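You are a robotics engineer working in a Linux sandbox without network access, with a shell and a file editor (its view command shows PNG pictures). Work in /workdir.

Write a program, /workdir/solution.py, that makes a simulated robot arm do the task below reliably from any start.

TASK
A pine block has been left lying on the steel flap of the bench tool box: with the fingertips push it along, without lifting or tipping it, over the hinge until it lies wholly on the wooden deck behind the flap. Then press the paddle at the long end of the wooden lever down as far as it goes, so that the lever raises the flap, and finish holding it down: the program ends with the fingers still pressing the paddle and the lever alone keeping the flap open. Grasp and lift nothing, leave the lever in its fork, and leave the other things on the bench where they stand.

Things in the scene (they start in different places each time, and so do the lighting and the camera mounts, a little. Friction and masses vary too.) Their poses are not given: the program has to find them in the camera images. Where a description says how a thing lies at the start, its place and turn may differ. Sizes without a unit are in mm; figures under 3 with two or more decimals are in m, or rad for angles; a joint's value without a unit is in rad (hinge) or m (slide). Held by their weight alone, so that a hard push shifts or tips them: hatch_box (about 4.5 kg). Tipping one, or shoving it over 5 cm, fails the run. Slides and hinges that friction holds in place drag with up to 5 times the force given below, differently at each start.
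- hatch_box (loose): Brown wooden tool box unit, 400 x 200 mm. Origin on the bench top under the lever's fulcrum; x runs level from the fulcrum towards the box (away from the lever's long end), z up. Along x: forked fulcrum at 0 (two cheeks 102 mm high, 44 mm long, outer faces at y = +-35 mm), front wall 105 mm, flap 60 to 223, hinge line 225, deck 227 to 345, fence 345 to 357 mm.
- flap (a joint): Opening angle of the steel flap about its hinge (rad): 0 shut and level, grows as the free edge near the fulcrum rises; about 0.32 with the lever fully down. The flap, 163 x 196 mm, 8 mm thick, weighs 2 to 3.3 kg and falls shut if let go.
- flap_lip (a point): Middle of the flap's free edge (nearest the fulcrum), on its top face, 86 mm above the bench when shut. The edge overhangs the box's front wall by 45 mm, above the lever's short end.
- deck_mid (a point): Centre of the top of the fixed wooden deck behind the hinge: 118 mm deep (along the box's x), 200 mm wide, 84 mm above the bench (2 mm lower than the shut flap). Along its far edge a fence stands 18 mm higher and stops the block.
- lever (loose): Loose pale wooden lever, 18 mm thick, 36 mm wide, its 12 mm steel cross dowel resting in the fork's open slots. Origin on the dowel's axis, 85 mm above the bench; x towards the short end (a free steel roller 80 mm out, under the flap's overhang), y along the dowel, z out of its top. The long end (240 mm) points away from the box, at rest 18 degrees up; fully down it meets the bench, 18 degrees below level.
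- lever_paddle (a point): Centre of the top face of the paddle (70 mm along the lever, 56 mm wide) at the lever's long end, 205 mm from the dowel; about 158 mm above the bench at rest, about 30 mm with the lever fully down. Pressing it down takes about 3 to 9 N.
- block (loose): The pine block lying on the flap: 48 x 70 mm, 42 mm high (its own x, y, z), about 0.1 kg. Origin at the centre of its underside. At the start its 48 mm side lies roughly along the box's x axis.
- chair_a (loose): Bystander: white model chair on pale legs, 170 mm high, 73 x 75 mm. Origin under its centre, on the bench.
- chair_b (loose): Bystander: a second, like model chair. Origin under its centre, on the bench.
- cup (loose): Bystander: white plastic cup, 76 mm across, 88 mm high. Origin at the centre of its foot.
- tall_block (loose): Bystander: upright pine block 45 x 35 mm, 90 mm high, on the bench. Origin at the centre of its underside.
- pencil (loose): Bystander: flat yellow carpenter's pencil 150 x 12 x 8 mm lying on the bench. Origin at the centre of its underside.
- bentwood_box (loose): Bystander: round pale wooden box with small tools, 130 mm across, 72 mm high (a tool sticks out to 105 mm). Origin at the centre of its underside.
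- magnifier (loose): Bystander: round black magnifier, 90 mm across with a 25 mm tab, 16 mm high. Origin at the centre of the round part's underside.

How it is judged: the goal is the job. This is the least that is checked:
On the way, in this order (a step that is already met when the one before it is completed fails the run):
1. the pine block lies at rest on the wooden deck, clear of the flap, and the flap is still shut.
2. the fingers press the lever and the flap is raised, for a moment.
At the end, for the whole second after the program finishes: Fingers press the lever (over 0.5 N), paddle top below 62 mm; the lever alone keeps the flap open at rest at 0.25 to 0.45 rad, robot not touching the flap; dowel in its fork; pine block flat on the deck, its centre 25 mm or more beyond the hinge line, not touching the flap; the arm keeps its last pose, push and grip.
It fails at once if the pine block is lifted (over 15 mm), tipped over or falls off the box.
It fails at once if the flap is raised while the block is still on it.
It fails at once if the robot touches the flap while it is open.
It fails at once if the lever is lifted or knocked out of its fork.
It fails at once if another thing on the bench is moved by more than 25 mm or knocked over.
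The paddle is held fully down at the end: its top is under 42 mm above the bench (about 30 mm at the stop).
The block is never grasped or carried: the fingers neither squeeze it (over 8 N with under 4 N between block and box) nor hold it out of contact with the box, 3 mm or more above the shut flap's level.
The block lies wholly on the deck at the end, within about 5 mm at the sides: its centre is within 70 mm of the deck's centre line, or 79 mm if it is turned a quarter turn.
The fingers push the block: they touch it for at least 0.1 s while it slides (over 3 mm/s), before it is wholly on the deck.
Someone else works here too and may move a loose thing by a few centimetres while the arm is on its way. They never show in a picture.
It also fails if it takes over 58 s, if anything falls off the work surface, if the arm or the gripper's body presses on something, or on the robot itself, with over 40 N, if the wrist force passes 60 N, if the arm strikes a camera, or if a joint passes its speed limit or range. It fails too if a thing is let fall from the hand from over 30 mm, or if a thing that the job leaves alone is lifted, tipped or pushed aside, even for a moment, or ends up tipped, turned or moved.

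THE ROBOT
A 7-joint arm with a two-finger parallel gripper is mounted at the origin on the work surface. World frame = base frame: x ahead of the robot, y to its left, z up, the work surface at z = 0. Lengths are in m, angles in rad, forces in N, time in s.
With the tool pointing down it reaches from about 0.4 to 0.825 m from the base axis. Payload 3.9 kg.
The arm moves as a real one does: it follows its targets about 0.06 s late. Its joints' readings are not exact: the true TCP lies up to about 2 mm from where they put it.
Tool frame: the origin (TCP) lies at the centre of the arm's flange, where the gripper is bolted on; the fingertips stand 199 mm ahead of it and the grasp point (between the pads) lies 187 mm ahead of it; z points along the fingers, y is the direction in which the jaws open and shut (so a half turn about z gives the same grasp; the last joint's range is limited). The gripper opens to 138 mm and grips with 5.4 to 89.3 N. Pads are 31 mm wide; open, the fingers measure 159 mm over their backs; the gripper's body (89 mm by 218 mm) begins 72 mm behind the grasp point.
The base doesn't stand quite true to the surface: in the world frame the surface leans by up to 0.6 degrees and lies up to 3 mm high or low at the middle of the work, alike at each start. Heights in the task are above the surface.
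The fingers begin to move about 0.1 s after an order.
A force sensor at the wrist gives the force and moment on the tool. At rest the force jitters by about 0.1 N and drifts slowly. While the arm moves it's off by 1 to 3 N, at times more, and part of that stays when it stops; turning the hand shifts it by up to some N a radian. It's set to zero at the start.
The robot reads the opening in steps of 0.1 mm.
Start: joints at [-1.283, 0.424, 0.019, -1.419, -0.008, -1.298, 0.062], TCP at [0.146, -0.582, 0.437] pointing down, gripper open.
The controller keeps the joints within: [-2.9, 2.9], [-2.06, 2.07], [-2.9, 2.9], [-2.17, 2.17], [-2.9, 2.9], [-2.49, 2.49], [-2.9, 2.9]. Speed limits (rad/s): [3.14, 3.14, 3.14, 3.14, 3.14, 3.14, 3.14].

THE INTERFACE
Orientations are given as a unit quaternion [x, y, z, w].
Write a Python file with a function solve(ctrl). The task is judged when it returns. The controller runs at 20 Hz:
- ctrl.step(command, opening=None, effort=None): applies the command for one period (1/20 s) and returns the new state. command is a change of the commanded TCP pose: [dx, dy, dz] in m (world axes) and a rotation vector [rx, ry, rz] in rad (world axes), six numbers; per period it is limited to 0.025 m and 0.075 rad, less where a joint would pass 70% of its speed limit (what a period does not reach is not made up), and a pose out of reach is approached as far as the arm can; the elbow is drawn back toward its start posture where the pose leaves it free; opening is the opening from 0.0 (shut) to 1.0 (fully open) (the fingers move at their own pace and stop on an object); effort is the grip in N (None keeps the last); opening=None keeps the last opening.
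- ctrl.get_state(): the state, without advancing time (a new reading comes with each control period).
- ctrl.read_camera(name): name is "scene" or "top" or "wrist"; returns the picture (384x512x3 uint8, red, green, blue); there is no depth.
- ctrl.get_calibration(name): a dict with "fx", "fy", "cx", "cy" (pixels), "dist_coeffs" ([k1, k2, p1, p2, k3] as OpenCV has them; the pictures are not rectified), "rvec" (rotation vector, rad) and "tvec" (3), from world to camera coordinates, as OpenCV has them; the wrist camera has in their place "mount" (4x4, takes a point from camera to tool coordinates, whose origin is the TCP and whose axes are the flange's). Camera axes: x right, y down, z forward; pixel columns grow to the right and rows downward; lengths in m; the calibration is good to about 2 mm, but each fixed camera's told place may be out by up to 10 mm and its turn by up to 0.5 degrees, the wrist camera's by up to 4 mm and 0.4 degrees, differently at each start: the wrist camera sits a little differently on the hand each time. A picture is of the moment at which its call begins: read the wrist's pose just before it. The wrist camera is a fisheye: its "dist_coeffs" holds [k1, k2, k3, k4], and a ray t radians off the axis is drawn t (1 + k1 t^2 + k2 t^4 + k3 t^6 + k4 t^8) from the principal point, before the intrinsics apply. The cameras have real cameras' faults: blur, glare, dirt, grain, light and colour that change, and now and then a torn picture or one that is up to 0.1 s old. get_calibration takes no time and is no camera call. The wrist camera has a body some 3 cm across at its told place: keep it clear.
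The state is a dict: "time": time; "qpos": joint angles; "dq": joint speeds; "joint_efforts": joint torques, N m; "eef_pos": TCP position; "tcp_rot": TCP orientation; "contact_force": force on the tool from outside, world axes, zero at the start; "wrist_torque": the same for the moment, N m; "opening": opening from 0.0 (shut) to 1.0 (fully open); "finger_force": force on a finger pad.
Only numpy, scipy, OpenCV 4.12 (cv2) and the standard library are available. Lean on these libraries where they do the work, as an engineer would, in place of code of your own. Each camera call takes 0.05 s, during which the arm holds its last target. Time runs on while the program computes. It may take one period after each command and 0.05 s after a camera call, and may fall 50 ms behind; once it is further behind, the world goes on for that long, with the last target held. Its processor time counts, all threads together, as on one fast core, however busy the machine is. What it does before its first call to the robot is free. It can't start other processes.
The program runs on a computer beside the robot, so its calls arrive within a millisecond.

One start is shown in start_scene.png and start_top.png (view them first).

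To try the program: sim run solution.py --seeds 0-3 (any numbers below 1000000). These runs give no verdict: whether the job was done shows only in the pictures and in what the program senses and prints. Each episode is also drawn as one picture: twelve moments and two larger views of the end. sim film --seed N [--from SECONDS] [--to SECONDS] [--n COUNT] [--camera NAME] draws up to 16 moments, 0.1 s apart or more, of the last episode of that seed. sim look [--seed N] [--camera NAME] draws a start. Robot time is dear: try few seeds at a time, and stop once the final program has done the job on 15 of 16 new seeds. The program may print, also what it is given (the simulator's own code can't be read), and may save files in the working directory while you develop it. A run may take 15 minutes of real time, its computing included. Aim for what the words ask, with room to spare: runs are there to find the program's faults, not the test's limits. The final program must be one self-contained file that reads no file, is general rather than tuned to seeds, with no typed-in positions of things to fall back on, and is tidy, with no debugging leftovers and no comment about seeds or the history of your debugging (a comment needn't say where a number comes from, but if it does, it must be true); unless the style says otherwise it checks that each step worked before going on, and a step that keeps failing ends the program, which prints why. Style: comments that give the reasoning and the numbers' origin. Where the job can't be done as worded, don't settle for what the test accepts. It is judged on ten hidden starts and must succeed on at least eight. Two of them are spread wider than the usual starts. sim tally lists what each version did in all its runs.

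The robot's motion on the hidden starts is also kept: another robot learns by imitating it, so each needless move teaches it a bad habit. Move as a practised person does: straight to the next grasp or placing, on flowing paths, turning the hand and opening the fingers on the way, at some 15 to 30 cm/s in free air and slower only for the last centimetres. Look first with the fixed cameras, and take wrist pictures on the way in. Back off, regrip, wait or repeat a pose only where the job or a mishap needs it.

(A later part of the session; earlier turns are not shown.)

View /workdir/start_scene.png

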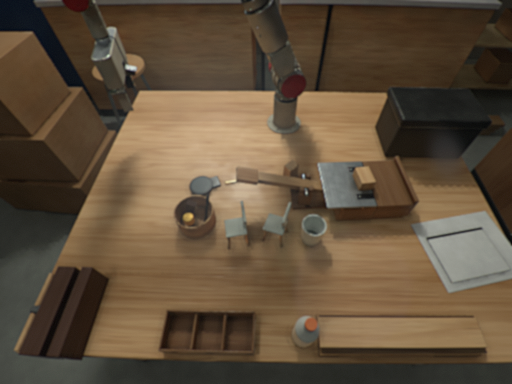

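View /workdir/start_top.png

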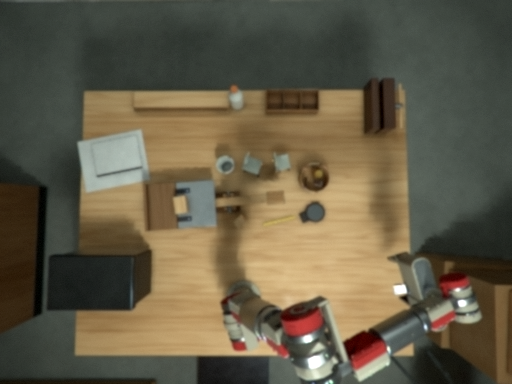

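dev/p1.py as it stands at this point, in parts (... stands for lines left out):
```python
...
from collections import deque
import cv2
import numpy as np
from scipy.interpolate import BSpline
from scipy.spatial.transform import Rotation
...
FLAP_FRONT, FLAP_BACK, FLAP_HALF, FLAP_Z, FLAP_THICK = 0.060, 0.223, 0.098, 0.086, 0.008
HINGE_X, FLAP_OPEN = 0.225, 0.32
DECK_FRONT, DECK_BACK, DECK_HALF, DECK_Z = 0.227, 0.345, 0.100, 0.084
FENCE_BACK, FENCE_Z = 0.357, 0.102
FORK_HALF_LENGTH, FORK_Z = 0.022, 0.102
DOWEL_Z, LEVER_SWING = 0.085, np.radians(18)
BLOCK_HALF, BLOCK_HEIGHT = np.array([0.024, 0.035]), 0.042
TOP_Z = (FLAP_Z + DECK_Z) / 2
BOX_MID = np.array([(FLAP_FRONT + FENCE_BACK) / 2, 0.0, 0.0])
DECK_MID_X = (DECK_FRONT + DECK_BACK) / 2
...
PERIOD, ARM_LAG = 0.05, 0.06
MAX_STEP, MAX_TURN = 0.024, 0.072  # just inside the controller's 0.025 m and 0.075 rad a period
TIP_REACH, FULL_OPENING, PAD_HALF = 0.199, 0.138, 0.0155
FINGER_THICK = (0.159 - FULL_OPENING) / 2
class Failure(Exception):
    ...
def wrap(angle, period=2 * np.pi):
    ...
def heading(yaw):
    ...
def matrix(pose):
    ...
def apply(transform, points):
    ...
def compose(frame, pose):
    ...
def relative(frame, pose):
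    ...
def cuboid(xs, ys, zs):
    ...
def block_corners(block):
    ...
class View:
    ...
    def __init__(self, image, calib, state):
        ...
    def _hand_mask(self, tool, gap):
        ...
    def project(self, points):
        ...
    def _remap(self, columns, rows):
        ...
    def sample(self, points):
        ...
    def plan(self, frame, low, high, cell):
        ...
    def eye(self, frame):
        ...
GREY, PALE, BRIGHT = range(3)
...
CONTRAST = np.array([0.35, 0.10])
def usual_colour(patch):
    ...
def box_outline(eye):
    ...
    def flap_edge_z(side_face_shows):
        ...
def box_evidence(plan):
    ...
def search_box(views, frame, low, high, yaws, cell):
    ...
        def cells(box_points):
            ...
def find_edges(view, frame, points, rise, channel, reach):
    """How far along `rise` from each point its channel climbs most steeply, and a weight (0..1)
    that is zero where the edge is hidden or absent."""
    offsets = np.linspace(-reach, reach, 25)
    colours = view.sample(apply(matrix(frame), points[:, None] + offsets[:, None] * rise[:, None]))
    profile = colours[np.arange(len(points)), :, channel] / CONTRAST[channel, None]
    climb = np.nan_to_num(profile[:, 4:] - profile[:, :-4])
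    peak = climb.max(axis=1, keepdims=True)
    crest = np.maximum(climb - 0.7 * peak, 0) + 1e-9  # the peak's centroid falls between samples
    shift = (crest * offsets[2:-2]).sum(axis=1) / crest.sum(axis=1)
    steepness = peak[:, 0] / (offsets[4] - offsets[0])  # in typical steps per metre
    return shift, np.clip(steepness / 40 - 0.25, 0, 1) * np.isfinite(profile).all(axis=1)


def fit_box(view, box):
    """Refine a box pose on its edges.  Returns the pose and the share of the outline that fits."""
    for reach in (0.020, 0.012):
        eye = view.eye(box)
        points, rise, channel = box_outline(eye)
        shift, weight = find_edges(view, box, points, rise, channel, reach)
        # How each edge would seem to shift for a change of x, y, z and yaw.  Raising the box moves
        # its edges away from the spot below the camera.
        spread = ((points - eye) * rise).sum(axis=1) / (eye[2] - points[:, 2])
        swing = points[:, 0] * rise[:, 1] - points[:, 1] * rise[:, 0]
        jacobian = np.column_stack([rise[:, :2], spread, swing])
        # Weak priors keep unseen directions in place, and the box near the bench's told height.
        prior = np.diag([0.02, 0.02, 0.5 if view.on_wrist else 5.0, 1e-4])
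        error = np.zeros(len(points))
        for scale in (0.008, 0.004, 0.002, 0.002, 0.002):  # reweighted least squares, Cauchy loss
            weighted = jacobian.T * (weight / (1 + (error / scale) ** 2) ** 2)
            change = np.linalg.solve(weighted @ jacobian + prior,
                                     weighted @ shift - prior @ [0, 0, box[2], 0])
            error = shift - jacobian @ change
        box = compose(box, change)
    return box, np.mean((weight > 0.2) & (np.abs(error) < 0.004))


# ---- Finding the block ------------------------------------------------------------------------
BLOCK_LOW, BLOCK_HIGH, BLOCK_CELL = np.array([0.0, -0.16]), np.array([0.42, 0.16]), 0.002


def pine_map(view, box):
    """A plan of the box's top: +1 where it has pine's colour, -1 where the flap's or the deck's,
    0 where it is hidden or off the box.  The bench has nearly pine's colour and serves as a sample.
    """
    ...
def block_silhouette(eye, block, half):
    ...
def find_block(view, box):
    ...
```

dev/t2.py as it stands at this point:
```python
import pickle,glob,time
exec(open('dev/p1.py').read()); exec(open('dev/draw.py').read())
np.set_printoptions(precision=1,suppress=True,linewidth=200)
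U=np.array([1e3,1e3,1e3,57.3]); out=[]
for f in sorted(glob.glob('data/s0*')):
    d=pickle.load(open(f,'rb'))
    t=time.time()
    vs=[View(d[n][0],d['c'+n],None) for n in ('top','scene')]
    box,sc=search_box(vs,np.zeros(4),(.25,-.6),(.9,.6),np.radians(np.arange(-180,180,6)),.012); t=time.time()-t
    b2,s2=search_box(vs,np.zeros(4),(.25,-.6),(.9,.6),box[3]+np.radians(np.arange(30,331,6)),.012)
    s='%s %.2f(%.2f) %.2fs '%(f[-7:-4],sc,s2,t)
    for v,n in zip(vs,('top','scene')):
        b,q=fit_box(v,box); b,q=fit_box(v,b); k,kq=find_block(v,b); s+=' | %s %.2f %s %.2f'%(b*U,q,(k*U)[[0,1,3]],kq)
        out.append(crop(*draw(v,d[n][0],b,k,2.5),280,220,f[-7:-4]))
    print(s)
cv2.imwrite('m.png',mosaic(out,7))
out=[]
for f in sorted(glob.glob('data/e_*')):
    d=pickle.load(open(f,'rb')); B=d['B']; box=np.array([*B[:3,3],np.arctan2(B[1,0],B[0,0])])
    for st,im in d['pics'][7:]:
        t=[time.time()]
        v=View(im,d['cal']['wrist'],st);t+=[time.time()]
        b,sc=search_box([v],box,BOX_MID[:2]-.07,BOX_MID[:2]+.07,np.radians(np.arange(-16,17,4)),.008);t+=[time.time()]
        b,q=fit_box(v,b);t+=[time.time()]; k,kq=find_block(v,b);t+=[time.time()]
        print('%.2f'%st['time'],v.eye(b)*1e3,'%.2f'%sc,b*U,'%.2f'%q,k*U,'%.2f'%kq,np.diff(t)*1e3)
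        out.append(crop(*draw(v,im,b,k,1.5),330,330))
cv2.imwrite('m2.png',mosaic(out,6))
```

```bash
cd /workdir; python3 - <<'E'
s=open('dev/p1.py').read()
old=s[s.index('def fit_box'):s.index('# ---- Finding the block')]
new='''def fit_box(view, box):
    """Refine a box pose on its edges.  Returns the pose and the share of the edges in sight that
    fit it, counted along and across the box and taken for the worse of the two."""
    # Only a close view from above tells the box's height (by its apparent size).
    close = view.on_wrist and np.linalg.norm((view.eye(box) - BOX_MID)[:2]) < 0.22
    prior = np.diag([0.02, 0.02, 0.5 if close else 1e3, 1e-4])  # keeps unseen directions in place
    for reach in (0.020, 0.012):
        eye = view.eye(box)
        points, rise, channel = box_outline(eye)
        shift, weight, in_sight = find_edges(view, box, points, rise, channel, reach)
        # How each edge would seem to shift for a change of x, y, z and yaw.  Raising the box moves
        # its edges away from the spot below the camera.
        spread = ((points - eye) * rise).sum(axis=1) / (eye[2] - points[:, 2])
        swing = points[:, 0] * rise[:, 1] - points[:, 1] * rise[:, 0]
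        jacobian = np.column_stack([rise[:, :2], spread, swing])
        error = np.zeros(len(points))
        for scale in (0.008, 0.004, 0.002, 0.002, 0.002):  # reweighted least squares
            weighted = jacobian.T * (weight / (1 + (error / scale) ** 2) ** 2)
            change = np.linalg.solve(weighted @ jacobian + prior, weighted @ shift)
            error = shift - jacobian @ change
        box = compose(box, change)
    fits, across = (weight > 0.2) & (np.abs(error) < 0.004), rise[:, 0] != 0
    return box, min(fits[group].sum() / max(in_sight[group].sum(), 25) for group in (across, ~across))


'''
s=s.replace(old,new)
s=s.replace('''    """How far along `rise` from each point its channel climbs most steeply, and a weight (0..1)
    that is zero where the edge is hidden or absent."""''','''    """How far along `rise` from each point its channel climbs most steeply, a weight (0..1) that
    is zero where there is no edge, and whether the point is in sight."""''')
s=s.replace('''    return shift, np.clip(steepness / 40 - 0.25, 0, 1) * np.isfinite(profile).all(axis=1)''','''    in_sight = np.isfinite(profile).all(axis=1)
    return shift, np.clip(steepness / 40 - 0.25, 0, 1) * in_sight, in_sight''')
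open('dev/p1.py','w').write(s)
E
cat > dev/p2.py <<'E'


# ---- Keeping track ----------------------------------------------------------------------------
class Track:
    """The median of a pose's last three sightings, which outvotes one torn or late picture."""

    def __init__(self, first, tolerance, symmetry):
        self.pose, self.tolerance, self.symmetry = first, tolerance, symmetry
        self.sightings = deque(maxlen=3)
        self.sure = False

    def add(self, pose):
        """Take a sighting, or None for a picture in which the thing was not found."""
        self.sure = False
        if pose is None:
            return
        self.sightings.append(np.append(pose[:3], self.pose[3] + wrap(pose[3] - self.pose[3], self.symmetry)))
        self.pose = np.median(self.sightings, axis=0)
        agreeing = np.linalg.norm((np.array(self.sightings) - pose)[:, :2], axis=1) < self.tolerance
        self.sure = agreeing.sum() >= 2


class Eyes:
    """Where the box (in the world) and the block (on the box) are."""

    def __init__(self, ctrl):
        self.ctrl = ctrl
        for _ in range(3):
            views = [self.view("top"), self.view("scene")]
            # Wherever the arm could reach it, at any turn.
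            box, score = search_box(views, np.zeros(4), (0.25, -0.6), (0.9, 0.6),
                                    np.radians(np.arange(-180, 180, 6)), 0.012)
            if score > 0.5:
                break
        else:
            raise Failure("the fixed cameras do not show the tool box")
        fits = [fit_box(view, fit_box(view, box)[0])[0] for view in views]
        blocks = [find_block(view, fit) for view, fit in zip(views, fits)]
        # A picture 0.1 s late misplaces the box by a centimetre in the last part of an approach.
        self.box = Track(np.mean(fits, axis=0), 0.012, 2 * np.pi)
        self.block = Track(max(blocks, key=lambda found: found[1])[0], 0.008, np.pi)

    def view(self, name):
        state = self.ctrl.get_state()
        return View(self.ctrl.read_camera(name), self.ctrl.get_calibration(name), state)

    def locate(self, view):
        """The box and the block in one picture, each None unless it is well seen."""
        box, share = fit_box(view, self.box.pose)
        if share < 0.55:  # perhaps it was moved: search "a few centimetres" around
            rough, _ = search_box([view], self.box.pose, BOX_MID[:2] - 0.08, BOX_MID[:2] + 0.08,
                                  np.radians(np.arange(-18, 19, 6)), 0.01)
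            box, share = max((box, share), fit_box(view, rough), key=lambda fit: fit[1])
        if share < 0.35:
            return None, None
        eye = view.eye(box)
        if np.linalg.norm(eye[:2] - self.block.pose[:2]) > 1.1 * (eye[2] - TOP_Z):
            return box, None  # too slanted a view to place the block well
        block, filled = find_block(view, box)
        return box, block if filled > 0.25 else None

    def glance(self):
        """Update both tracks from a wrist picture.  Returns the block as seen from the hand."""
        hand = hand_pose(self.ctrl.get_state())
        box, block = self.locate(self.view("wrist"))
        self.box.add(box)
        self.block.add(block)
        return None if block is None else relative(hand, compose(box, block))


def on_deck(block, margin):
    """Whether the block lies on the deck and at least `margin` clear of the flap."""
    corners = block_corners(block)
    return corners[:, 0].min() > DECK_FRONT + margin and np.abs(corners[:, 1]).max() < DECK_HALF + 0.003


# ---- Moving -----------------------------------------------------------------------------------
CRUISE, ACCELERATION, BRAKING = 0.28, 0.7, 0.35
TURN_LENGTH = 0.2      # a radian of turn counts as this much path: 1.4 rad/s at cruise
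CRUISE_Z = 0.215       # fingertips 45 mm above the chairs and the raised end of the lever
BUMP_FORCE = 15.0      # well above the sensor's error in motion, well below the 40 N allowed
PICTURE_INTERVAL = 0.25


def hand_pose(state):
    rotation = Rotation.from_quat(state["tcp_rot"]).as_matrix()
    return np.append(state["eef_pos"] + TIP_REACH * rotation[:, 2], np.arctan2(rotation[1, 0], rotation[0, 0]))


class Arm:
    """Leads the downward hand along a stream of poses, with wrist pictures in between."""

    def __init__(self, ctrl, eyes):
        self.ctrl, self.eyes = ctrl, eyes
        self.state = ctrl.get_state()
        self.pose = hand_pose(self.state)  # where the hand has been sent
        self.expected = self.pose.copy()   # where it should be by now, given its lag
        self.last_picture, self.just_looked = -np.inf, False
        self.speed = 0.0

    @property
    def time(self):
        return self.state["time"]

    @property
    def force(self):
        return np.asarray(self.state["contact_force"])

    def picture_due(self):
        return self.time - self.last_picture > PICTURE_INTERVAL - 2.5 * PERIOD

    def stride(self, look):
        """The time that the next step must cover.  The target stands still during a picture, so
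        the steps before and after it make up half a period each and the motion stays even."""
        return PERIOD * (1 + 0.5 * look + 0.5 * self.just_looked)

    def move(self, pose, opening=None, look=False, trim=0.1):
        """One step to `pose`, then a picture if `look`, whose result (see glance) is returned.

        The controller takes only changes and drops what it does not reach, so the share `trim` of
        the difference between the expected and the measured pose is added to each step.
        """
        tcp = self.expected[:3] + [0, 0, TIP_REACH]
        down = Rotation.from_euler("xz", [np.pi, self.expected[3]])
        tilt = (down * Rotation.from_quat(self.state["tcp_rot"]).inv()).as_rotvec()
        shift = pose[:3] - self.pose[:3] + trim * (tcp - self.state["eef_pos"])
        turn = np.array([0, 0, pose[3] - self.pose[3]]) + trim * tilt
        self.ctrl.step(np.concatenate([shift, turn]), opening=opening)
        self.pose = np.array(pose)
        seen = self.eyes.glance() if look else None
        before, self.state = self.time, self.ctrl.get_state()
        self.expected += (self.pose - self.expected) * (1 - np.exp(-(self.time - before) / ARM_LAG))
        self.just_looked = look
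        if look:
            self.last_picture = self.time
        return seen

    def travel(self, route, opening, end_speed, gate_z, ready, watch):
        """Follow a B-spline from here through the control poses that `route()` returns.

        The route is asked anew at each step, so the path bends smoothly when the things turn out
        to lie elsewhere.  The hand goes below `gate_z` at the far end only once `ready()`, and
        pictures are taken while `watch()`.  Returns False if the hand bumps into something.
        """
        start, eased = self.pose, np.array(route())
        controls = eased.copy()
        knots = np.r_[0, 0, 0, np.linspace(0, 1, len(controls) - 1), 1, 1, 1]
        grid = np.linspace(0, 1, 300)
        progress, waited, unloaded = 0.0, 0.0, self.force
        while progress < 1:
            wanted = np.array(route())
            eased += 0.4 * (wanted - eased)  # two filters in a row: no jump in speed
            controls += 0.4 * (eased - controls)
            spline = BSpline(knots, np.vstack([start, controls]), 3)
            path = spline(grid)
            steps = np.diff(path, axis=0)
            length = np.r_[0, np.cumsum(np.maximum(np.linalg.norm(steps[:, :3], axis=1),
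                                                   TURN_LENGTH * np.abs(steps[:, 3])))]
            done = np.interp(progress, grid, length)
            look = self.picture_due() and watch()
            stride = self.stride(look)
            self.speed = min(CRUISE, self.speed + ACCELERATION * stride,
                             np.sqrt(end_speed ** 2 + 2 * BRAKING * (length[-1] - done)))
            advance = min(self.speed * stride, MAX_STEP, MAX_TURN * TURN_LENGTH
                          if np.abs(steps[min(int(progress * 300), 298), 3]) > 0.01 else MAX_STEP)
            to_gate = length[np.flatnonzero(path[:, 2] > gate_z)[-1]] - done
            settled = np.linalg.norm((wanted - controls)[-1, :3]) < 0.008
            if to_gate > -0.002 and not (settled and ready()):
                self.speed = min(self.speed, np.sqrt(2 * ACCELERATION * max(to_gate, 0)))
                advance = min(advance, self.speed * stride, max(to_gate, 0))
                waited += stride * (to_gate < 0.002)
                if waited > 4:
                    raise Failure("the wrist camera gives no steady sight of the box and the block")
            progress = np.interp(done + advance, length, grid)
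            self.move(spline(progress), opening, look)
            if np.linalg.norm(self.force - unloaded) > BUMP_FORCE:
                self.speed = 0.0
                return False
        return True


def lift_off(hand):
    """Control poses that draw the fingers back from whatever they touch and up to cruising height."""
    back = hand - [*(0.014 * heading(hand[3])), 0, 0]
    return [back + [0, 0, 0.006, 0], back + [0, 0, 0.05, 0]]


# ---- Pushing the block ------------------------------------------------------------------------
# The fingers push with their narrow edges, 24 mm apart: two contacts that fit on the block's 48 mm
# face with 12 mm to spare each way and hold its turn.  The wrist camera then faces the block.
PUSH_OPENING = 0.024 / FULL_OPENING
# Pushed 16 mm up, the block tips only at a friction of 24 / 16 = 1.5; the gripper's body, 84 mm
# above the fingertips, then clears the 170 mm chairs.
PUSH_Z = FLAP_Z + 0.016
STAND_OFF = 0.010    # twice the error of the block's place relative to the fingers
PUSH_SPEED = 0.10    # at a friction of 0.3 the block would coast under 2 mm from this speed
# Steering the block takes a force off its centre by (its 23 mm mean radius)^2 / TURN_RADIUS = 10 mm,
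# which the fingers' 22 mm half span provides.
TURN_RADIUS = 0.055
LANE = 0.030         # the block is brought this near the deck's centre line, leaving 28 mm at any turn


def wanted_heading(y):
    return np.clip(np.arctan2(np.clip(y, -LANE, LANE) - y, 0.04), -0.45, 0.45)


def push_height(hand):
    """PUSH_Z, raised by 8 mm while the fingers' rear edge is near the fork, which is just as high."""
    rear = hand[0] - PAD_HALF * np.cos(hand[3]) - 0.023 * abs(np.sin(hand[3]))
    return np.interp(rear - FORK_HALF_LENGTH, [0.015, 0.030], [FORK_Z + 0.008, PUSH_Z])


class Push:
    """One go at the block: square up to its rear face, then steer it on to the deck."""

    def __init__(self, arm, eyes):
        self.arm, self.eyes = arm, eyes
        self.direction = None  # of the push at its start, in the box's frame
        self.depth = None      # from the hand's centre to the block's while they touch

    def start_pose(self):
        """In the box's frame, behind the face that looks most nearly the way the block must go."""
        block = self.eyes.block.pose
        aim = np.clip(wanted_heading(block[1]), -0.2, 0.2)
        if self.direction is not None:  # lean towards the face already chosen, so as not to dither
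            aim += np.clip(self.direction - aim, -0.15, 0.15)
        self.direction = aim + wrap(block[3] - aim, np.pi / 2)
        self.depth = PAD_HALF + BLOCK_HALF[round((self.direction - block[3]) / (np.pi / 2)) % 2]
        hand = np.array([*(block[:2] - (self.depth + STAND_OFF) * heading(self.direction)), 0, self.direction])
        hand[2] = push_height(hand)
        return hand

    def approach(self):
        arm, eyes = self.arm, self.eyes
        here = arm.pose
        from_afar = np.linalg.norm(relative(eyes.box.pose, here)[:2] - BOX_MID[:2]) > 0.5

        def route():
            goal = self.start_pose()
            behind = np.array([*heading(goal[3]), 0, 0]) * -0.010
            run_in = 0.13 if from_afar else 0.02
            last = [compose(eyes.box.pose, pose) for pose in (
                np.array([goal[0] - run_in, goal[1] / 2, CRUISE_Z + 0.01, goal[3]]),
                goal + 2 * behind + [0, 0, 0.075, 0], goal + behind + [0, 0, 0.006, 0], goal)]
            if not from_afar:
                return lift_off(here) + last
            # Swing round the base instead of cutting the corner, where the arm would be cramped,
            # and turn the hand on the way.
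            ends = np.array([here, last[0]])
            radius, bearing = np.hypot(*ends[:, :2].T), np.arctan2(ends[:, 1], ends[:, 0])
            swing = [np.array([*(np.interp(f, (0, 1), radius) * heading(np.interp(f, (0, 1), bearing))),
                               CRUISE_Z + 0.02, np.interp(f, (0, 0.9), ends[:, 3])]) for f in (0.33, 0.67)]
            return swing + last

        return arm.travel(route, PUSH_OPENING, 0.04, FLAP_Z + BLOCK_HEIGHT + 0.02,
                          ready=lambda: eyes.box.sure and eyes.block.sure,
                          watch=lambda: relative(eyes.box.pose, arm.pose)[0] > -0.22
                          and np.linalg.norm(relative(eyes.box.pose, arm.pose)[:2]) < 0.4)

    def shove(self):
        """Push until the block's centre is at the deck's, or it slips away or jams."""
        arm, box = self.arm, self.eyes.box.pose
        hand = relative(box, arm.pose)
        # Meet the block gently, the more so the less of it is left on the flap.
        overlap = FLAP_BACK - block_corners(self.eyes.block.pose)[:, 0].min()
        gentle = np.clip(overlap / 0.4, 0.015, 0.04)
        slips, travelled, unloaded = deque([0.0, 0.0], maxlen=3), 0.0, arm.force
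        while True:
            slip = np.median(slips)  # how far the block sits to the side of the fingers' middle
            centre = hand[:2] + self.depth * heading(hand[3])
            left = DECK_MID_X - centre[0]
            if left < 0.001 or abs(slip) > 0.022 or np.linalg.norm(arm.force - unloaded) > BUMP_FORCE:
                break
            look = arm.picture_due()
            under_way = max(travelled - STAND_OFF - 0.008, 0)
            speed = min(PUSH_SPEED, np.sqrt(gentle ** 2 + 2 * BRAKING * under_way), np.sqrt(BRAKING * left))
            bend = np.clip((wanted_heading(centre[1] + slip) - hand[3]) / 0.025, -1 / TURN_RADIUS, 1 / TURN_RADIUS)
            bend *= np.clip((travelled - STAND_OFF) / 0.006, 0, 1)  # steer only once in touch
            advance = min(speed * arm.stride(look), 0.7 * MAX_TURN / max(abs(bend), 1e-6))
            # Turn about the block's centre, so that it always moves straight ahead of the fingers.
            centre += advance * heading(hand[3])
            hand[3] += advance * bend
            hand[:2] = centre - self.depth * heading(hand[3])
            hand[2] = push_height(hand)
            travelled += advance
            seen = arm.move(compose(box, hand), look=look)
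            if seen is not None:
                slips.append(seen[1])
        arm.speed = 0.0


def block_arrived(arm, eyes):
    """Look at where the push has left the block."""
    eyes.block.sightings.clear()
    for _ in range(8):
        if arm.move(arm.pose, look=True) is not None:
            if on_deck(eyes.block.pose, 0.008):
                return True
            if eyes.block.sure:
                return False
    raise Failure("the block is not to be seen after the push")


# ---- Pressing the lever -----------------------------------------------------------------------
PRESS_RADIUS = 0.200  # near the paddle's centre (205 mm), leaving 19 mm and more to either end
PADDLE_RISE = 0.010   # paddle's top above the dowel's axis: 158 - 85 - 205 sin 18 deg, over cos 18 deg
PRESS_SPEED, TOUCH_SPEED, CREEP_SPEED = 0.13, 0.07, 0.02
SEAT_FORCE = 6.0      # beyond what the flap needs: twice the force sensor's error


def press_pose(angle):
    """The hand, in the box's frame, with its shut fingers on the paddle at this lever angle.

    The gripper's 218 mm body lies along the lever: across it, it would come down on the chairs.
    The flat fingertips touch the slanting paddle with one edge, a finger's thickness off centre.
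    """
    cos, sin = heading(angle)
    return np.array([-PRESS_RADIUS * cos + PADDLE_RISE * sin, 0.0,
                     DOWEL_Z + PRESS_RADIUS * sin + PADDLE_RISE * cos + FINGER_THICK * abs(sin / cos),
                     -np.pi / 2])


def go_to_paddle(arm, eyes):
    here = arm.pose
    goal = press_pose(LEVER_SWING) + [0, 0, 0.008, 0]

    def route():
        start = relative(eyes.box.pose, here)
        over = [start + share * (goal - start) for share in (0.15, 0.6, 0.95)]
        for pose, turned in zip(over, (0.1, 0.7, 1.0)):
            pose[2:] = CRUISE_Z + 0.005, start[3] + turned * (goal[3] - start[3])
        return lift_off(here) + [compose(eyes.box.pose, pose) for pose in (*over, goal + [0, 0, 0.025, 0], goal)]

    return arm.travel(route, 0.0, TOUCH_SPEED, goal[2] + 0.015, ready=lambda: eyes.box.sure, watch=lambda: True)


def press(arm, box):
    """Follow the paddle's arc down to its stop and lean on it.  Returns whether the stop was felt
    at the height where it should be."""
    # The arc is continued 4 degrees (14 mm) past the stop to allow for errors of height.
    arc = np.array([press_pose(a) for a in np.linspace(-LEVER_SWING - np.radians(4), LEVER_SWING, 60)])
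    touch_z, stop_z = arc[-1, 2], press_pose(-LEVER_SWING)[2]
    z = relative(box, arm.pose)[2]
    unloaded, loads = arm.force[2], deque([arm.force[2]], maxlen=5)

    def descend(distance, trim):
        nonlocal z
        z -= distance
        arm.move(compose(box, np.array([np.interp(z, arc[:, 2], arc[:, 0]), 0.0, z, arc[0, 3]])), trim=trim)

    while z > stop_z + 0.008:
        descend(PERIOD * min(PRESS_SPEED,
                             np.sqrt(TOUCH_SPEED ** 2 + 2 * BRAKING * max(touch_z - 0.005 - z, 0)),
                             np.sqrt(CREEP_SPEED ** 2 + 2 * BRAKING * (z - stop_z - 0.008))), 0.1)
        loads.append(arm.force[2])
        if arm.force[2] - unloaded > 2 * BUMP_FORCE:
            return False
    # Creep on until the force stands SEAT_FORCE above what merely holds the flap up.
    target = min(np.median(loads), unloaded + 12) + SEAT_FORCE
    steady = 0
    for _ in range(80):
        lacking = target - arm.force[2]
        steady = steady + 1 if abs(lacking) < SEAT_FORCE / 3 else 0
        if steady >= 4:
            return relative(box, hand_pose(arm.state))[2] < stop_z + 0.010
        if z < arc[0, 2]:
            break
        descend(CREEP_SPEED * PERIOD * np.clip(lacking / SEAT_FORCE, -0.5, 1), 0.0)
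    return False


def flap_is_open(eyes):
    """Whether a fixed camera finds the flap's lip raised rather than shut."""
    across = np.linspace(-0.085, 0.085, 18)
    rise = np.tile([1.0, 0, 0], (len(across), 1))
    for name in ("scene", "top"):
        view = eyes.view(name)
    return True


def solve(ctrl):
    try:
        eyes = Eyes(ctrl)
        arm = Arm(ctrl, eyes)
        for _ in range(3):
            push = Push(arm, eyes)
            if push.approach():
                push.shove()
                if block_arrived(arm, eyes):
                    break
        else:
            raise Failure("three pushes did not bring the block on to the deck")
        go_to_paddle(arm, eyes)
        if not press(arm, eyes.box.pose):
            raise Failure("the paddle's stop was not felt")
        flap_is_open(eyes)
        print("done")
    except Failure as failure:
        print("stopped:", failure)
E
cat > dev/rec.py <<'E'

import pickle as _pk, time as _tm
_solve=solve
class _Rec:
    def __init__(s,c): s.c=c; s.log=[]; s.pics=[]; s.ev=[]
    def step(s,cmd,opening=None,effort=None):
        st=s.c.step(cmd,opening=opening,effort=effort); s.log.append((st,np.array(cmd))); return st
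    def get_state(s): return s.c.get_state()
    def get_calibration(s,n): return s.c.get_calibration(n)
    def read_camera(s,n):
        st=s.c.get_state(); im=s.c.read_camera(n); s.pics.append([n,st,im,None]); return im
def solve(ctrl):
    r=_Rec(ctrl); g=globals(); poses=[]
    def hook(obj,name):
        f=getattr(obj,name) if obj else g[name]
        def w(*a,**k):
            t=ctrl.get_state()['time']; o=f(*a,**k); r.ev.append((name,t,ctrl.get_state()['time'],o if isinstance(o,(bool,np.bool_)) else None)); return o
        setattr(obj,name,w) if obj else g.__setitem__(name,w)
    for o,n in ((Push,'approach'),(Push,'shove'),(None,'block_arrived'),(None,'go_to_paddle'),(None,'press'),(None,'flap_is_open')):
        if o or n in g: hook(o,n)
    L=Eyes.locate
    def loc(self,v):
        o=L(self,v); r.pics[-1][3]=o; return o
    Eyes.locate=loc
    M=Arm.move
    def mv(self,pose,*a,**k):
        o=M(self,pose,*a,**k); poses.append((self.time,np.array(pose),self.eyes.box.pose.copy(),self.eyes.block.pose.copy())); return o
    Arm.move=mv
    try: _solve(r)
    finally:
        end=len(r.log)
        for n in ('scene','top','wrist'): r.read_camera(n)
        for i in range(8): r.step(np.zeros(6))
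        f='/workdir/data/r_%d.pkl'%_tm.time_ns()
        _pk.dump(dict(log=r.log,pics=r.pics,ev=r.ev,poses=poses,end=end,cal={n:ctrl.get_calibration(n) for n in ('top','scene','wrist')}),open(f,'wb')); print(f)
E
cat > dev/go.sh <<'E'
#!/bin/bash
cd /workdir; cat solution.py dev/rec.py > dev/run.py
sim run dev/run.py --seeds $1 | tee run.log | grep -v r_1
python3 - <<'P'
import re,os
for b in re.split(r'(?=^seed \d+: )',open('run.log').read(),flags=re.M):
    m=re.match(r'seed (\d+):',b); f=re.search(r'/workdir/data/r_\d+.pkl',b)
    if m and f: os.rename(f[0],'data/run%s.pkl'%m[1])
P
E
chmod +x dev/go.sh; cat dev/p1.py dev/p2.py > solution.py; dev/go.sh 8
cat > dev/an.py <<'E'
import pickle,sys
exec(open('solution.py').read()); exec(open('dev/draw.py').read())
np.set_printoptions(precision=1,suppress=True,linewidth=200)
U=np.array([1e3,1e3,1e3,57.3])
d=pickle.load(open('data/run%s.pkl'%sys.argv[1],'rb'))
print([(n,round(a,2),round(b,2),o) for n,a,b,o in d['ev']])
out=[]
for n,st,im,res in d['pics']:
    if res is None: continue
    box,blk=res
    print('%.2f'%st['time'],n,None if box is None else box*U,None if blk is None else blk*U, None if blk is None else relative(hand_pose(st),compose(box,blk))*U)
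    v=View(im,d['cal'][n],st)
    out.append(crop(*draw(v,im,d['poses'][-1][2] if box is None else box,blk,1.2),300,300,'%.2f %s'%(st['time'],'X' if box is None else '')))
cv2.imwrite('m.png',mosaic(out,7))
if len(sys.argv)>2:
    prev=None
    for i,(st,cmd) in enumerate(d['log']):
        t,p,box,blk=d['poses'][min(i,len(d['poses'])-1)]; h=hand_pose(st)
        v=0 if prev is None else np.linalg.norm(h[:3]-prev[1][:3])/(st['time']-prev[0]); prev=(st['time'],h)
        e=h-p; e[3]=wrap(e[3])
        if st['time']>float(sys.argv[2]): print('%.2f'%st['time'],relative(box,h)*U,'err',e*U,'v %.2f'%v,'F',st['contact_force'],'q',st['qpos'][[1,3,5,6]])
E
python3 dev/an.py 8 2
```

```text
seed 8: ran (8.82 s, 0.17 s of it while the program computed)
  peaks (forces smoothed over 0.04 s; joint_speed as a share of its limit): {'wrist_N': 7.4, 'joint_speed': 0.4}
  printed:
    stopped: the block is not to be seen after the push
seed 8 drawn, picture: /workdir/pics/film_23_8.png
1 run
[('approach', 0.28, 3.92, True), ('shove', 3.92, 6.17, None)]
2.33 wrist [482.   23.5   0.   95.9] [121.1  10.3  85.   14. ] [ 323.5  118.6 -147.2   39.6]
2.58 wrist [481.1  22.6   0.   95.7] [119.5  11.9  85.   14. ] [ 281.9   45.9 -144.8   25.7]
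2.83 wrist [480.7  21.9   0.1  95.4] [119.3  12.   85.   16. ] [ 230.5    2.  -140.1   15.8]
3.08 wrist [479.9  18.5   5.5  95.1] [120.3  10.   85.   14. ] [ 148.7  -17.5 -123.3    1.9]
3.33 wrist [478.4  18.1   5.   94.7] [120.1  10.1  85.   14. ] [ 98.9  -8.1 -96.   -0.7]
3.58 wrist [477.9  17.2   3.9  94.7] [120.2  10.2  85.   16. ] [ 58.3   0.7 -52.7   0.5]
3.83 wrist [477.9  17.8   4.8  94.8] [118.8  10.6  85.   14. ] [ 55.    2.1 -21.    0.3]
4.08 wrist [477.4  17.5   5.   94.6] [116.3   9.2  85.   16. ] [ 38.5   2.4 -15.7   1.5]
4.33 wrist [477.2  18.1   4.7  94.6] [118.2   9.3  85.   14. ] [ 38.7  -0.4 -14.8   0.9]
4.58 wrist [473.   19.8   5.   93. ] [130.5  13.2  85.   12. ] [ 35.   -0.2 -13.6   1.8]
4.83 wrist [476.3  17.6   5.   94.6] [154.8  14.8  85.    1. ] [ 36.   -0.9 -14.2  -1.3]
5.08 wrist [475.6  18.3   4.8  94.6] [184.6  16.8  85.    1. ] [ 35.7   1.6 -18.4  -0.3]
5.33 wrist [475.3  17.9   4.8  94.7] [203.3  12.6  85.    1. ] [ 33.5   0.8 -19.1   1. ]
5.58 wrist [475.1  17.7   5.3  94.7] None None
5.83 wrist [474.6  17.4   5.1  94.8] None None
6.08 wrist [474.4  17.    5.4  94.7] None None
6.22 wrist [473.8  16.5   6.   94.6] None None
6.33 wrist [473.4  16.3   6.1  94.5] None None
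6.42 wrist [470.2  15.    6.2  93.9] None None
6.53 wrist [472.1  16.1   6.3  94.3] None None
6.62 wrist [473.2  16.5   6.1  94.5] None None
6.72 wrist [473.6  16.5   6.1  94.6] None None
6.83 wrist [473.6  16.5   6.1  94.6] None None
6.92 wrist [472.9  16.2   6.2  94.5] None None
2.02 [-289.9   81.8  234.2  -48.4] err [ -4.2 -11.6   0.7  -3.2] v 0.28 F [ 1.2  0.8 -2. ] q [ 0.2 -1.7 -1.2 -1.2]
2.08 [-277.5   74.7  234.   -44.4] err [ -3.7 -11.5   0.8  -3.1] v 0.29 F [ 1.5  0.5 -1.9] q [ 0.2 -1.7 -1.2 -1.3]
2.12 [-264.9   68.   233.7  -40.5] err [ -3.3 -11.3   0.8  -3. ] v 0.29 F [ 1.4  1.  -1.6] q [ 0.2 -1.7 -1.2 -1.3]
2.17 [-252.2   61.6  233.4  -36.6] err [ -2.9 -11.2   0.8  -3. ] v 0.28 F [ 2.1 -0.3 -0.9] q [ 0.2 -1.7 -1.2 -1.4]
2.23 [-239.4   55.5  233.1  -32.7] err [ -2.5 -11.2   0.9  -2.9] v 0.28 F [ 2.   1.2 -1.4] q [ 0.2 -1.7 -1.2 -1.4]
2.27 [-226.5   49.7  232.7  -29. ] err [ -2.1 -11.1   0.9  -2.8] v 0.28 F [ 2.3  1.6 -2. ] q [ 0.2 -1.7 -1.2 -1.4]
2.33 [-221.9   43.   232.2  -25.6] err [ -1.9 -11.5   1.   -2.8] v 0.28 F [ 2.5  0.6 -0.5] q [ 0.2 -1.8 -1.2 -1.5]
2.42 [-195.4   32.9  232.1  -20.1] err [ 1.8  1.1  1.6 -1. ] v 0.28 F [2.  4.  0.8] q [ 0.2 -1.8 -1.2 -1.5]
2.48 [-186.2   27.4  231.3  -17.4] err [ 3.2 -3.9  1.4 -1.7] v 0.22 F [ 4.4 -0.  -3. ] q [ 0.2 -1.8 -1.2 -1.5]
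2.52 [-176.9   25.6  230.7  -14.7] err [ 1.3 -9.2  1.6 -2.4] v 0.19 F [ 2.8  1.2 -2. ] q [ 0.2 -1.8 -1.2 -1.6]
2.58 [-166.1   25.   229.9  -11.8] err [ -2.4 -13.8   1.8  -2.9] v 0.21 F [ 1.   0.4 -1.6] q [ 0.2 -1.8 -1.2 -1.6]
2.67 [-144.5   19.2  228.6   -7.4] err [-0.8 -6.4  1.6 -1.5] v 0.22 F [ 2.1  2.3 -1.7] q [ 0.2 -1.8 -1.2 -1.6]
2.73 [-134.9   13.3  228.1   -5.1] err [  2.5 -10.4   2.4  -2.2] v 0.23 F [ 4.3  1.5 -3.2] q [ 0.2 -1.8 -1.2 -1.6]
2.77 [-123.9   11.3  227.    -2.7] err [  2.  -13.2   2.9  -2.5] v 0.22 F [ 2.   0.9 -1.6] q [ 0.2 -1.8 -1.2 -1.7]
2.83 [-111.8   10.1  225.1   -0.1] err [ -0.2 -22.3   3.8  -3.6] v 0.24 F [ 1.6 -2.9 -0.7] q [ 0.2 -1.8 -1.2 -1.7]
2.92 [-75.6   4.6 221.9   6.1] err [ 0.7 -6.3  4.  -0.7] v 0.37 F [-0.9  7.  -1.2] q [ 0.2 -1.8 -1.2 -1.7]
2.98 [-60.2  -2.3 219.8   8. ] err [ 5.8 -3.8  4.7 -0.6] v 0.34 F [ 6.9  2.3 -2.9] q [ 0.2 -1.8 -1.2 -1.7]
3.02 [-45.4  -2.7 216.8   9.9] err [ 4.5 -2.4  5.  -0.3] v 0.30 F [ 0.3  1.6 -1.7] q [ 0.2 -1.8 -1.1 -1.7]
3.08 [-32.1  -2.6 213.7  11.8] err [ 2.5 -9.8  8.1 -0.5] v 0.26 F [ 0.2 -0.3  0.3] q [ 0.2 -1.8 -1.1 -1.7]
3.17 [ -9.7  -2.5 207.8  13.8] err [ 0.7 -6.7 10.1  0.4] v 0.23 F [0.3 2.8 0.4] q [ 0.2 -1.9 -1.1 -1.7]
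3.23 [ -0.9  -6.4 202.5  14. ] err [ 4.2 -9.7 11.3  0.1] v 0.22 F [2.5 1.6 0.4] q [ 0.2 -1.9 -1.1 -1.7]
3.27 [  9.   -5.9 194.5  14. ] err [  3.6 -11.3  11.1  -0. ] v 0.25 F [ 1.   2.1 -2.2] q [ 0.2 -1.9 -1.1 -1.6]
3.33 [ 22.   -5.8 181.   14.3] err [  2.6 -16.1  16.   -0.1] v 0.26 F [ 1.4 -1.5  2.4] q [ 0.2 -1.9 -1.1 -1.6]
3.42 [ 49.7  -5.1 164.4  15.3] err [ 0.3  1.7 13.   1. ] v 0.32 F [-0.8  4.9  1.9] q [ 0.2 -1.9 -1.  -1.6]
3.48 [ 60.2  -8.6 156.2  15.9] err [ 3.3  8.1 13.1  1.6] v 0.27 F [0.3 5.7 1.1] q [ 0.2 -1.9 -1.  -1.6]
3.52 [ 64.1  -7.7 144.8  15.7] err [2.4 8.5 9.5 1.5] v 0.24 F [ 2.2  4.3 -5.8] q [ 0.2 -1.9 -1.  -1.5]
3.58 [ 63.4  -5.5 136.5  15.5] err [-0.1  2.6 12.4  1.1] v 0.18 F [-3.3  0.6  3.7] q [ 0.3 -2.  -1.  -1.5]
3.67 [ 60.6  -4.8 122.3  14.4] err [ 0.5 -3.9  7.6  0. ] v 0.15 F [1.1 2.2 0.4] q [ 0.3 -2.  -0.9 -1.5]
3.73 [ 58.5  -5.8 116.8  13.9] err [ 2.5 -8.   7.  -0.4] v 0.12 F [ 2.5 -1.9  1.1] q [ 0.3 -2.  -0.9 -1.5]
3.77 [ 61.7  -5.3 109.4  13.7] err [ 2.6 -6.8  3.4 -0.5] v 0.16 F [ 1.2  1.3 -4.5] q [ 0.3 -2.  -0.9 -1.5]
3.83 [ 65.8  -4.5 106.   13.7] err [ 2.3 -6.5  3.9 -0.5] v 0.11 F [ 1.7  0.3 -0.5] q [ 0.3 -2.  -0.9 -1.5]
3.92 [ 74.2  -1.7 101.   14.2] err [-0.9  1.6 -1.1  0.1] v 0.10 F [ 1.3  1.7 -3.1] q [ 0.3 -2.  -0.9 -1.5]
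3.98 [ 77.1  -1.3 101.5  14.6] err [-1.   2.6 -0.5  0.5] v 0.06 F [ 0.2  3.  -0.2] q [ 0.3 -2.  -0.9 -1.5]
4.03 [ 79.1  -1.9 100.6  14.6] err [ 0.1  2.7 -1.4  0.5] v 0.04 F [ 0.7  2.4 -2.7] q [ 0.3 -2.  -0.9 -1.5]
4.08 [ 79.7  -2.5 100.9  14.4] err [ 1.6  0.2 -1.1  0.3] v 0.01 F [ 2.2  2.2 -0.7] q [ 0.3 -2.  -0.9 -1.5]
4.17 [ 78.4   1.9 100.1  14. ] err [-1.7 -4.2 -1.9 -0.1] v 0.05 F [-0.9  0.7 -1. ] q [ 0.3 -2.  -0.9 -1.5]
4.22 [ 78.6   1.9 100.1  13.7] err [-1.1 -5.9 -1.9 -0.4] v 0.00 F [ 1.   1.2 -1. ] q [ 0.3 -2.  -0.9 -1.5]
4.28 [79.6  1.  99.7 13.4] err [ 0.7 -6.6 -2.3 -0.3] v 0.03 F [ 1.2  1.5 -2.2] q [ 0.3 -2.  -0.9 -1.5]
4.33 [80.7  1.  99.7 13. ] err [ 1.9 -7.9 -2.3  0.3] v 0.03 F [ 2.7 -0.6 -0.8] q [ 0.3 -2.  -0.9 -1.4]
4.42 [88.6  5.5 99.2 12.1] err [-1.3 -3.  -2.8  0.9] v 0.09 F [ 0.8  1.7 -1.2] q [ 0.3 -2.  -0.9 -1.4]
4.47 [92.1  6.5 99.  11.6] err [-1.  -1.9 -3.   1.6] v 0.07 F [ 0.5  0.8 -0.7] q [ 0.3 -2.  -0.9 -1.4]
4.53 [95.4  7.5 98.7 10.3] err [-0.5 -1.9 -3.3  1.7] v 0.07 F [ 1.   1.3 -1.7] q [ 0.3 -2.  -0.9 -1.4]
4.58 [98.1  8.6 98.6  8.6] err [ 1.  -4.9 -3.2  2.2] v 0.06 F [ 1.3  1.1 -1.5] q [ 0.3 -2.  -0.9 -1.4]
4.67 [104.8  10.7  99.4   6.3] err [ 1.1 -5.6 -2.5  1.7] v 0.07 F [ 1.5  2.1 -1. ] q [ 0.3 -2.  -0.9 -1.3]
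4.72 [108.2  11.7  99.5   4.5] err [ 1.2 -7.2 -2.4  0.7] v 0.07 F [ 1.3  1.  -2.4] q [ 0.3 -2.  -0.9 -1.3]
4.78 [112.4  13.3  99.5   3.2] err [ 0.5 -8.  -2.4  0.2] v 0.09 F [ 1.9  0.  -1.3] q [ 0.3 -2.  -0.9 -1.2]
4.83 [118.3  14.3  99.3   2.4] err [-0.3 -9.5 -2.6  0.2] v 0.13 F [ 1.8  1.  -0.6] q [ 0.3 -2.  -0.9 -1.2]
4.92 [131.9  16.8  99.8   2.2] err [-2.5 -3.5 -2.1  0.6] v 0.14 F [ 0.6  1.8 -1.8] q [ 0.3 -2.  -0.9 -1.2]
4.97 [138.5  16.8 100.7   2.1] err [-2.3 -1.9 -1.1  0.8] v 0.13 F [ 0.5  0.8 -1.8] q [ 0.3 -2.  -0.9 -1.2]
5.03 [144.3  16.  102.1   1.8] err [-1.4 -1.   0.2  0.7] v 0.12 F [ 1.   1.  -1.4] q [ 0.3 -2.  -0.9 -1.2]
5.08 [148.9  14.4 103.3   1.3] err [-0.  -3.6  1.4  0.6] v 0.10 F [ 0.1  1.  -1.7] q [ 0.3 -2.  -0.9 -1.1]
5.17 [158.4  12.8 104.5   1. ] err [ 1.7 -1.5  2.6  0.4] v 0.10 F [ 0.7  0.9 -1.2] q [ 0.3 -2.  -0.9 -1.1]
5.22 [161.7  12.7 104.5   0.6] err [ 2.  -3.1  2.7  0.2] v 0.07 F [ 1.3  0.8 -0.5] q [ 0.3 -2.  -0.9 -1.1]
5.28 [165.3  12.5 104.3   0.3] err [ 2.3 -4.5  2.4 -0.1] v 0.07 F [ 0.8  0.9 -1.2] q [ 0.3 -2.  -0.9 -1.1]
5.33 [169.8  12.2 104.1   0. ] err [ 3.  -7.9  2.1 -0.3] v 0.08 F [ 0.4  0.6 -1. ] q [ 0.3 -2.  -0.9 -1.1]
5.42 [178.6  10.7 103.6  -0.1] err [ 4.5 -6.4  1.6 -0.4] v 0.09 F [ 1.5  0.8 -1.8] q [ 0.3 -2.  -0.9 -1.1]
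5.47 [182.3  11.2 103.6  -0.3] err [ 4.1 -7.8  1.6 -0.6] v 0.07 F [ 1.4  0.8 -0.8] q [ 0.3 -1.9 -0.9 -1.1]
5.53 [186.5  12.1 103.1  -0.4] err [ 3.3 -8.6  1.1 -0.6] v 0.09 F [ 1.4 -1.8 -1.2] q [ 0.3 -1.9 -0.9 -1. ]
5.58 [193.3  12.5 102.9  -0.4] err [ 2.6 -9.4  0.9 -0.5] v 0.14 F [ 0.4 -0.4 -1.4] q [ 0.3 -1.9 -0.9 -1. ]
5.67 [209.8  12.6 102.6   0.4] err [ 1.8 -0.5  0.6  0.3] v 0.16 F [ 1.2  1.4 -3. ] q [ 0.3 -1.9 -0.9 -1. ]
5.72 [216.6  14.1 102.9   0.5] err [0.2 1.3 0.9 0.4] v 0.14 F [ 0.5  1.8 -1.1] q [ 0.3 -1.9 -0.9 -1. ]
5.78 [222.9  15.2 102.6   0.7] err [-1.   2.5  0.6  0.6] v 0.13 F [ 1.4  1.3 -1.2] q [ 0.3 -1.9 -0.9 -1. ]
5.83 [228.6  15.5 102.3   0.7] err [-1.6  0.8  0.5  0.6] v 0.11 F [ 1.3  2.1 -1.1] q [ 0.3 -1.9 -0.9 -1. ]
5.92 [236.3  14.5 102.    0.6] err [-0.8  2.5  0.2  0.6] v 0.08 F [ 1.3  3.1 -2.5] q [ 0.3 -1.9 -0.9 -1. ]
5.97 [236.6  13.2 102.2   0.2] err [ 0.8 -0.5  0.5  0.2] v 0.03 F [ 2.2  0.8 -1.2] q [ 0.4 -1.9 -0.9 -1. ]
6.03 [236.8  12.8 102.   -0. ] err [ 1.4 -3.1  0.3 -0.1] v 0.01 F [ 1.4  0.5 -1.4] q [ 0.4 -1.9 -0.9 -1. ]
6.08 [237.4  12.6 101.8  -0.3] err [ 1.4 -6.3  0.3 -0.3] v 0.01 F [ 1.   0.5 -1.5] q [ 0.4 -1.9 -0.9 -1. ]
6.17 [239.4  12.7 101.7  -0.5] err [ 1.4 -6.7  0.1 -0.5] v 0.02 F [ 1.3  1.  -1.6] q [ 0.4 -1.9 -0.9 -1. ]
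6.22 [241.2  12.1 101.6  -0.5] err [ 1.5 -5.2  0.2 -0.5] v 0.03 F [ 1.4  1.  -1.1] q [ 0.4 -1.9 -0.9 -1. ]
6.33 [244.2  12.3 101.2  -0.3] err [ 1.  -2.6  0.3 -0.4] v 0.03 F [ 1.4  1.8 -1.4] q [ 0.4 -1.9 -0.9 -1. ]
6.42 [246.   12.6 101.   -0. ] err [ 0.4 -1.1  0.3 -0.3] v 0.02 F [ 1.2  1.1 -1.2] q [ 0.4 -1.9 -0.9 -1. ]
6.53 [246.8  12.4 100.8   0.3] err [ 0.3 -0.3  0.2 -0.2] v 0.01 F [ 1.3  0.9 -1.3] q [ 0.4 -1.9 -0.9 -1. ]
6.62 [247.2  12.5 100.8   0.3] err [ 0.2  0.   0.2 -0.1] v 0.00 F [ 1.4  1.  -1. ] q [ 0.4 -1.9 -0.9 -1. ]
6.72 [247.   12.7 101.    0.2] err [ 0.2  0.2  0.2 -0.1] v 0.00 F [ 1.3  0.9 -1. ] q [ 0.4 -1.9 -0.9 -1. ]
6.83 [247.1  12.7 101.    0.1] err [ 0.2  0.2  0.2 -0.1] v 0.00 F [ 1.3  0.9 -1.1] q [ 0.4 -1.9 -0.9 -1. ]
6.92 [247.1  12.7 100.9   0.1] err [ 0.2  0.3  0.1 -0. ] v 0.00 F [ 1.2  1.  -1.1] q [ 0.4 -1.9 -0.9 -1. ]
7.17 [247.2  12.7 100.8   0.1] err [ 0.2  0.3  0.1 -0. ] v 0.00 F [ 1.4  1.1 -1.2] q [ 0.4 -1.9 -0.9 -1. ]
7.22 [247.1  12.9 100.8   0.1] err [-0.   0.2  0.  -0. ] v 0.00 F [ 1.   1.1 -1.6] q [ 0.4 -1.9 -0.9 -1. ]
7.28 [247.2  13.  100.8   0.1] err [-0.1  0.3  0.  -0. ] v 0.00 F [ 1.5  0.8 -1.8] q [ 0.4 -1.9 -0.9 -1. ]
7.33 [247.4  13.  100.8   0.1] err [-0.1  0.5  0.  -0. ] v 0.00 F [ 1.4  0.8 -1.7] q [ 0.4 -1.9 -0.9 -1. ]
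7.38 [247.5  13.  100.8   0.2] err [-0.1  0.6  0.   0. ] v 0.00 F [ 1.3  0.9 -1.8] q [ 0.4 -1.9 -0.9 -1. ]
7.42 [247.6  13.  100.8   0.2] err [-0.1  0.7  0.   0. ] v 0.00 F [ 1.1  0.6 -1.5] q [ 0.4 -1.9 -0.9 -1. ]
7.47 [247.7  12.9 100.8   0.2] err [-0.1  0.8  0.   0. ] v 0.00 F [ 1.2  0.8 -1.3] q [ 0.4 -1.9 -0.9 -1. ]
7.53 [247.9  12.9 100.8   0.2] err [-0.1  1.   0.   0. ] v 0.00 F [ 1.4  0.7 -1.3] q [ 0.4 -1.9 -0.9 -1. ]
```

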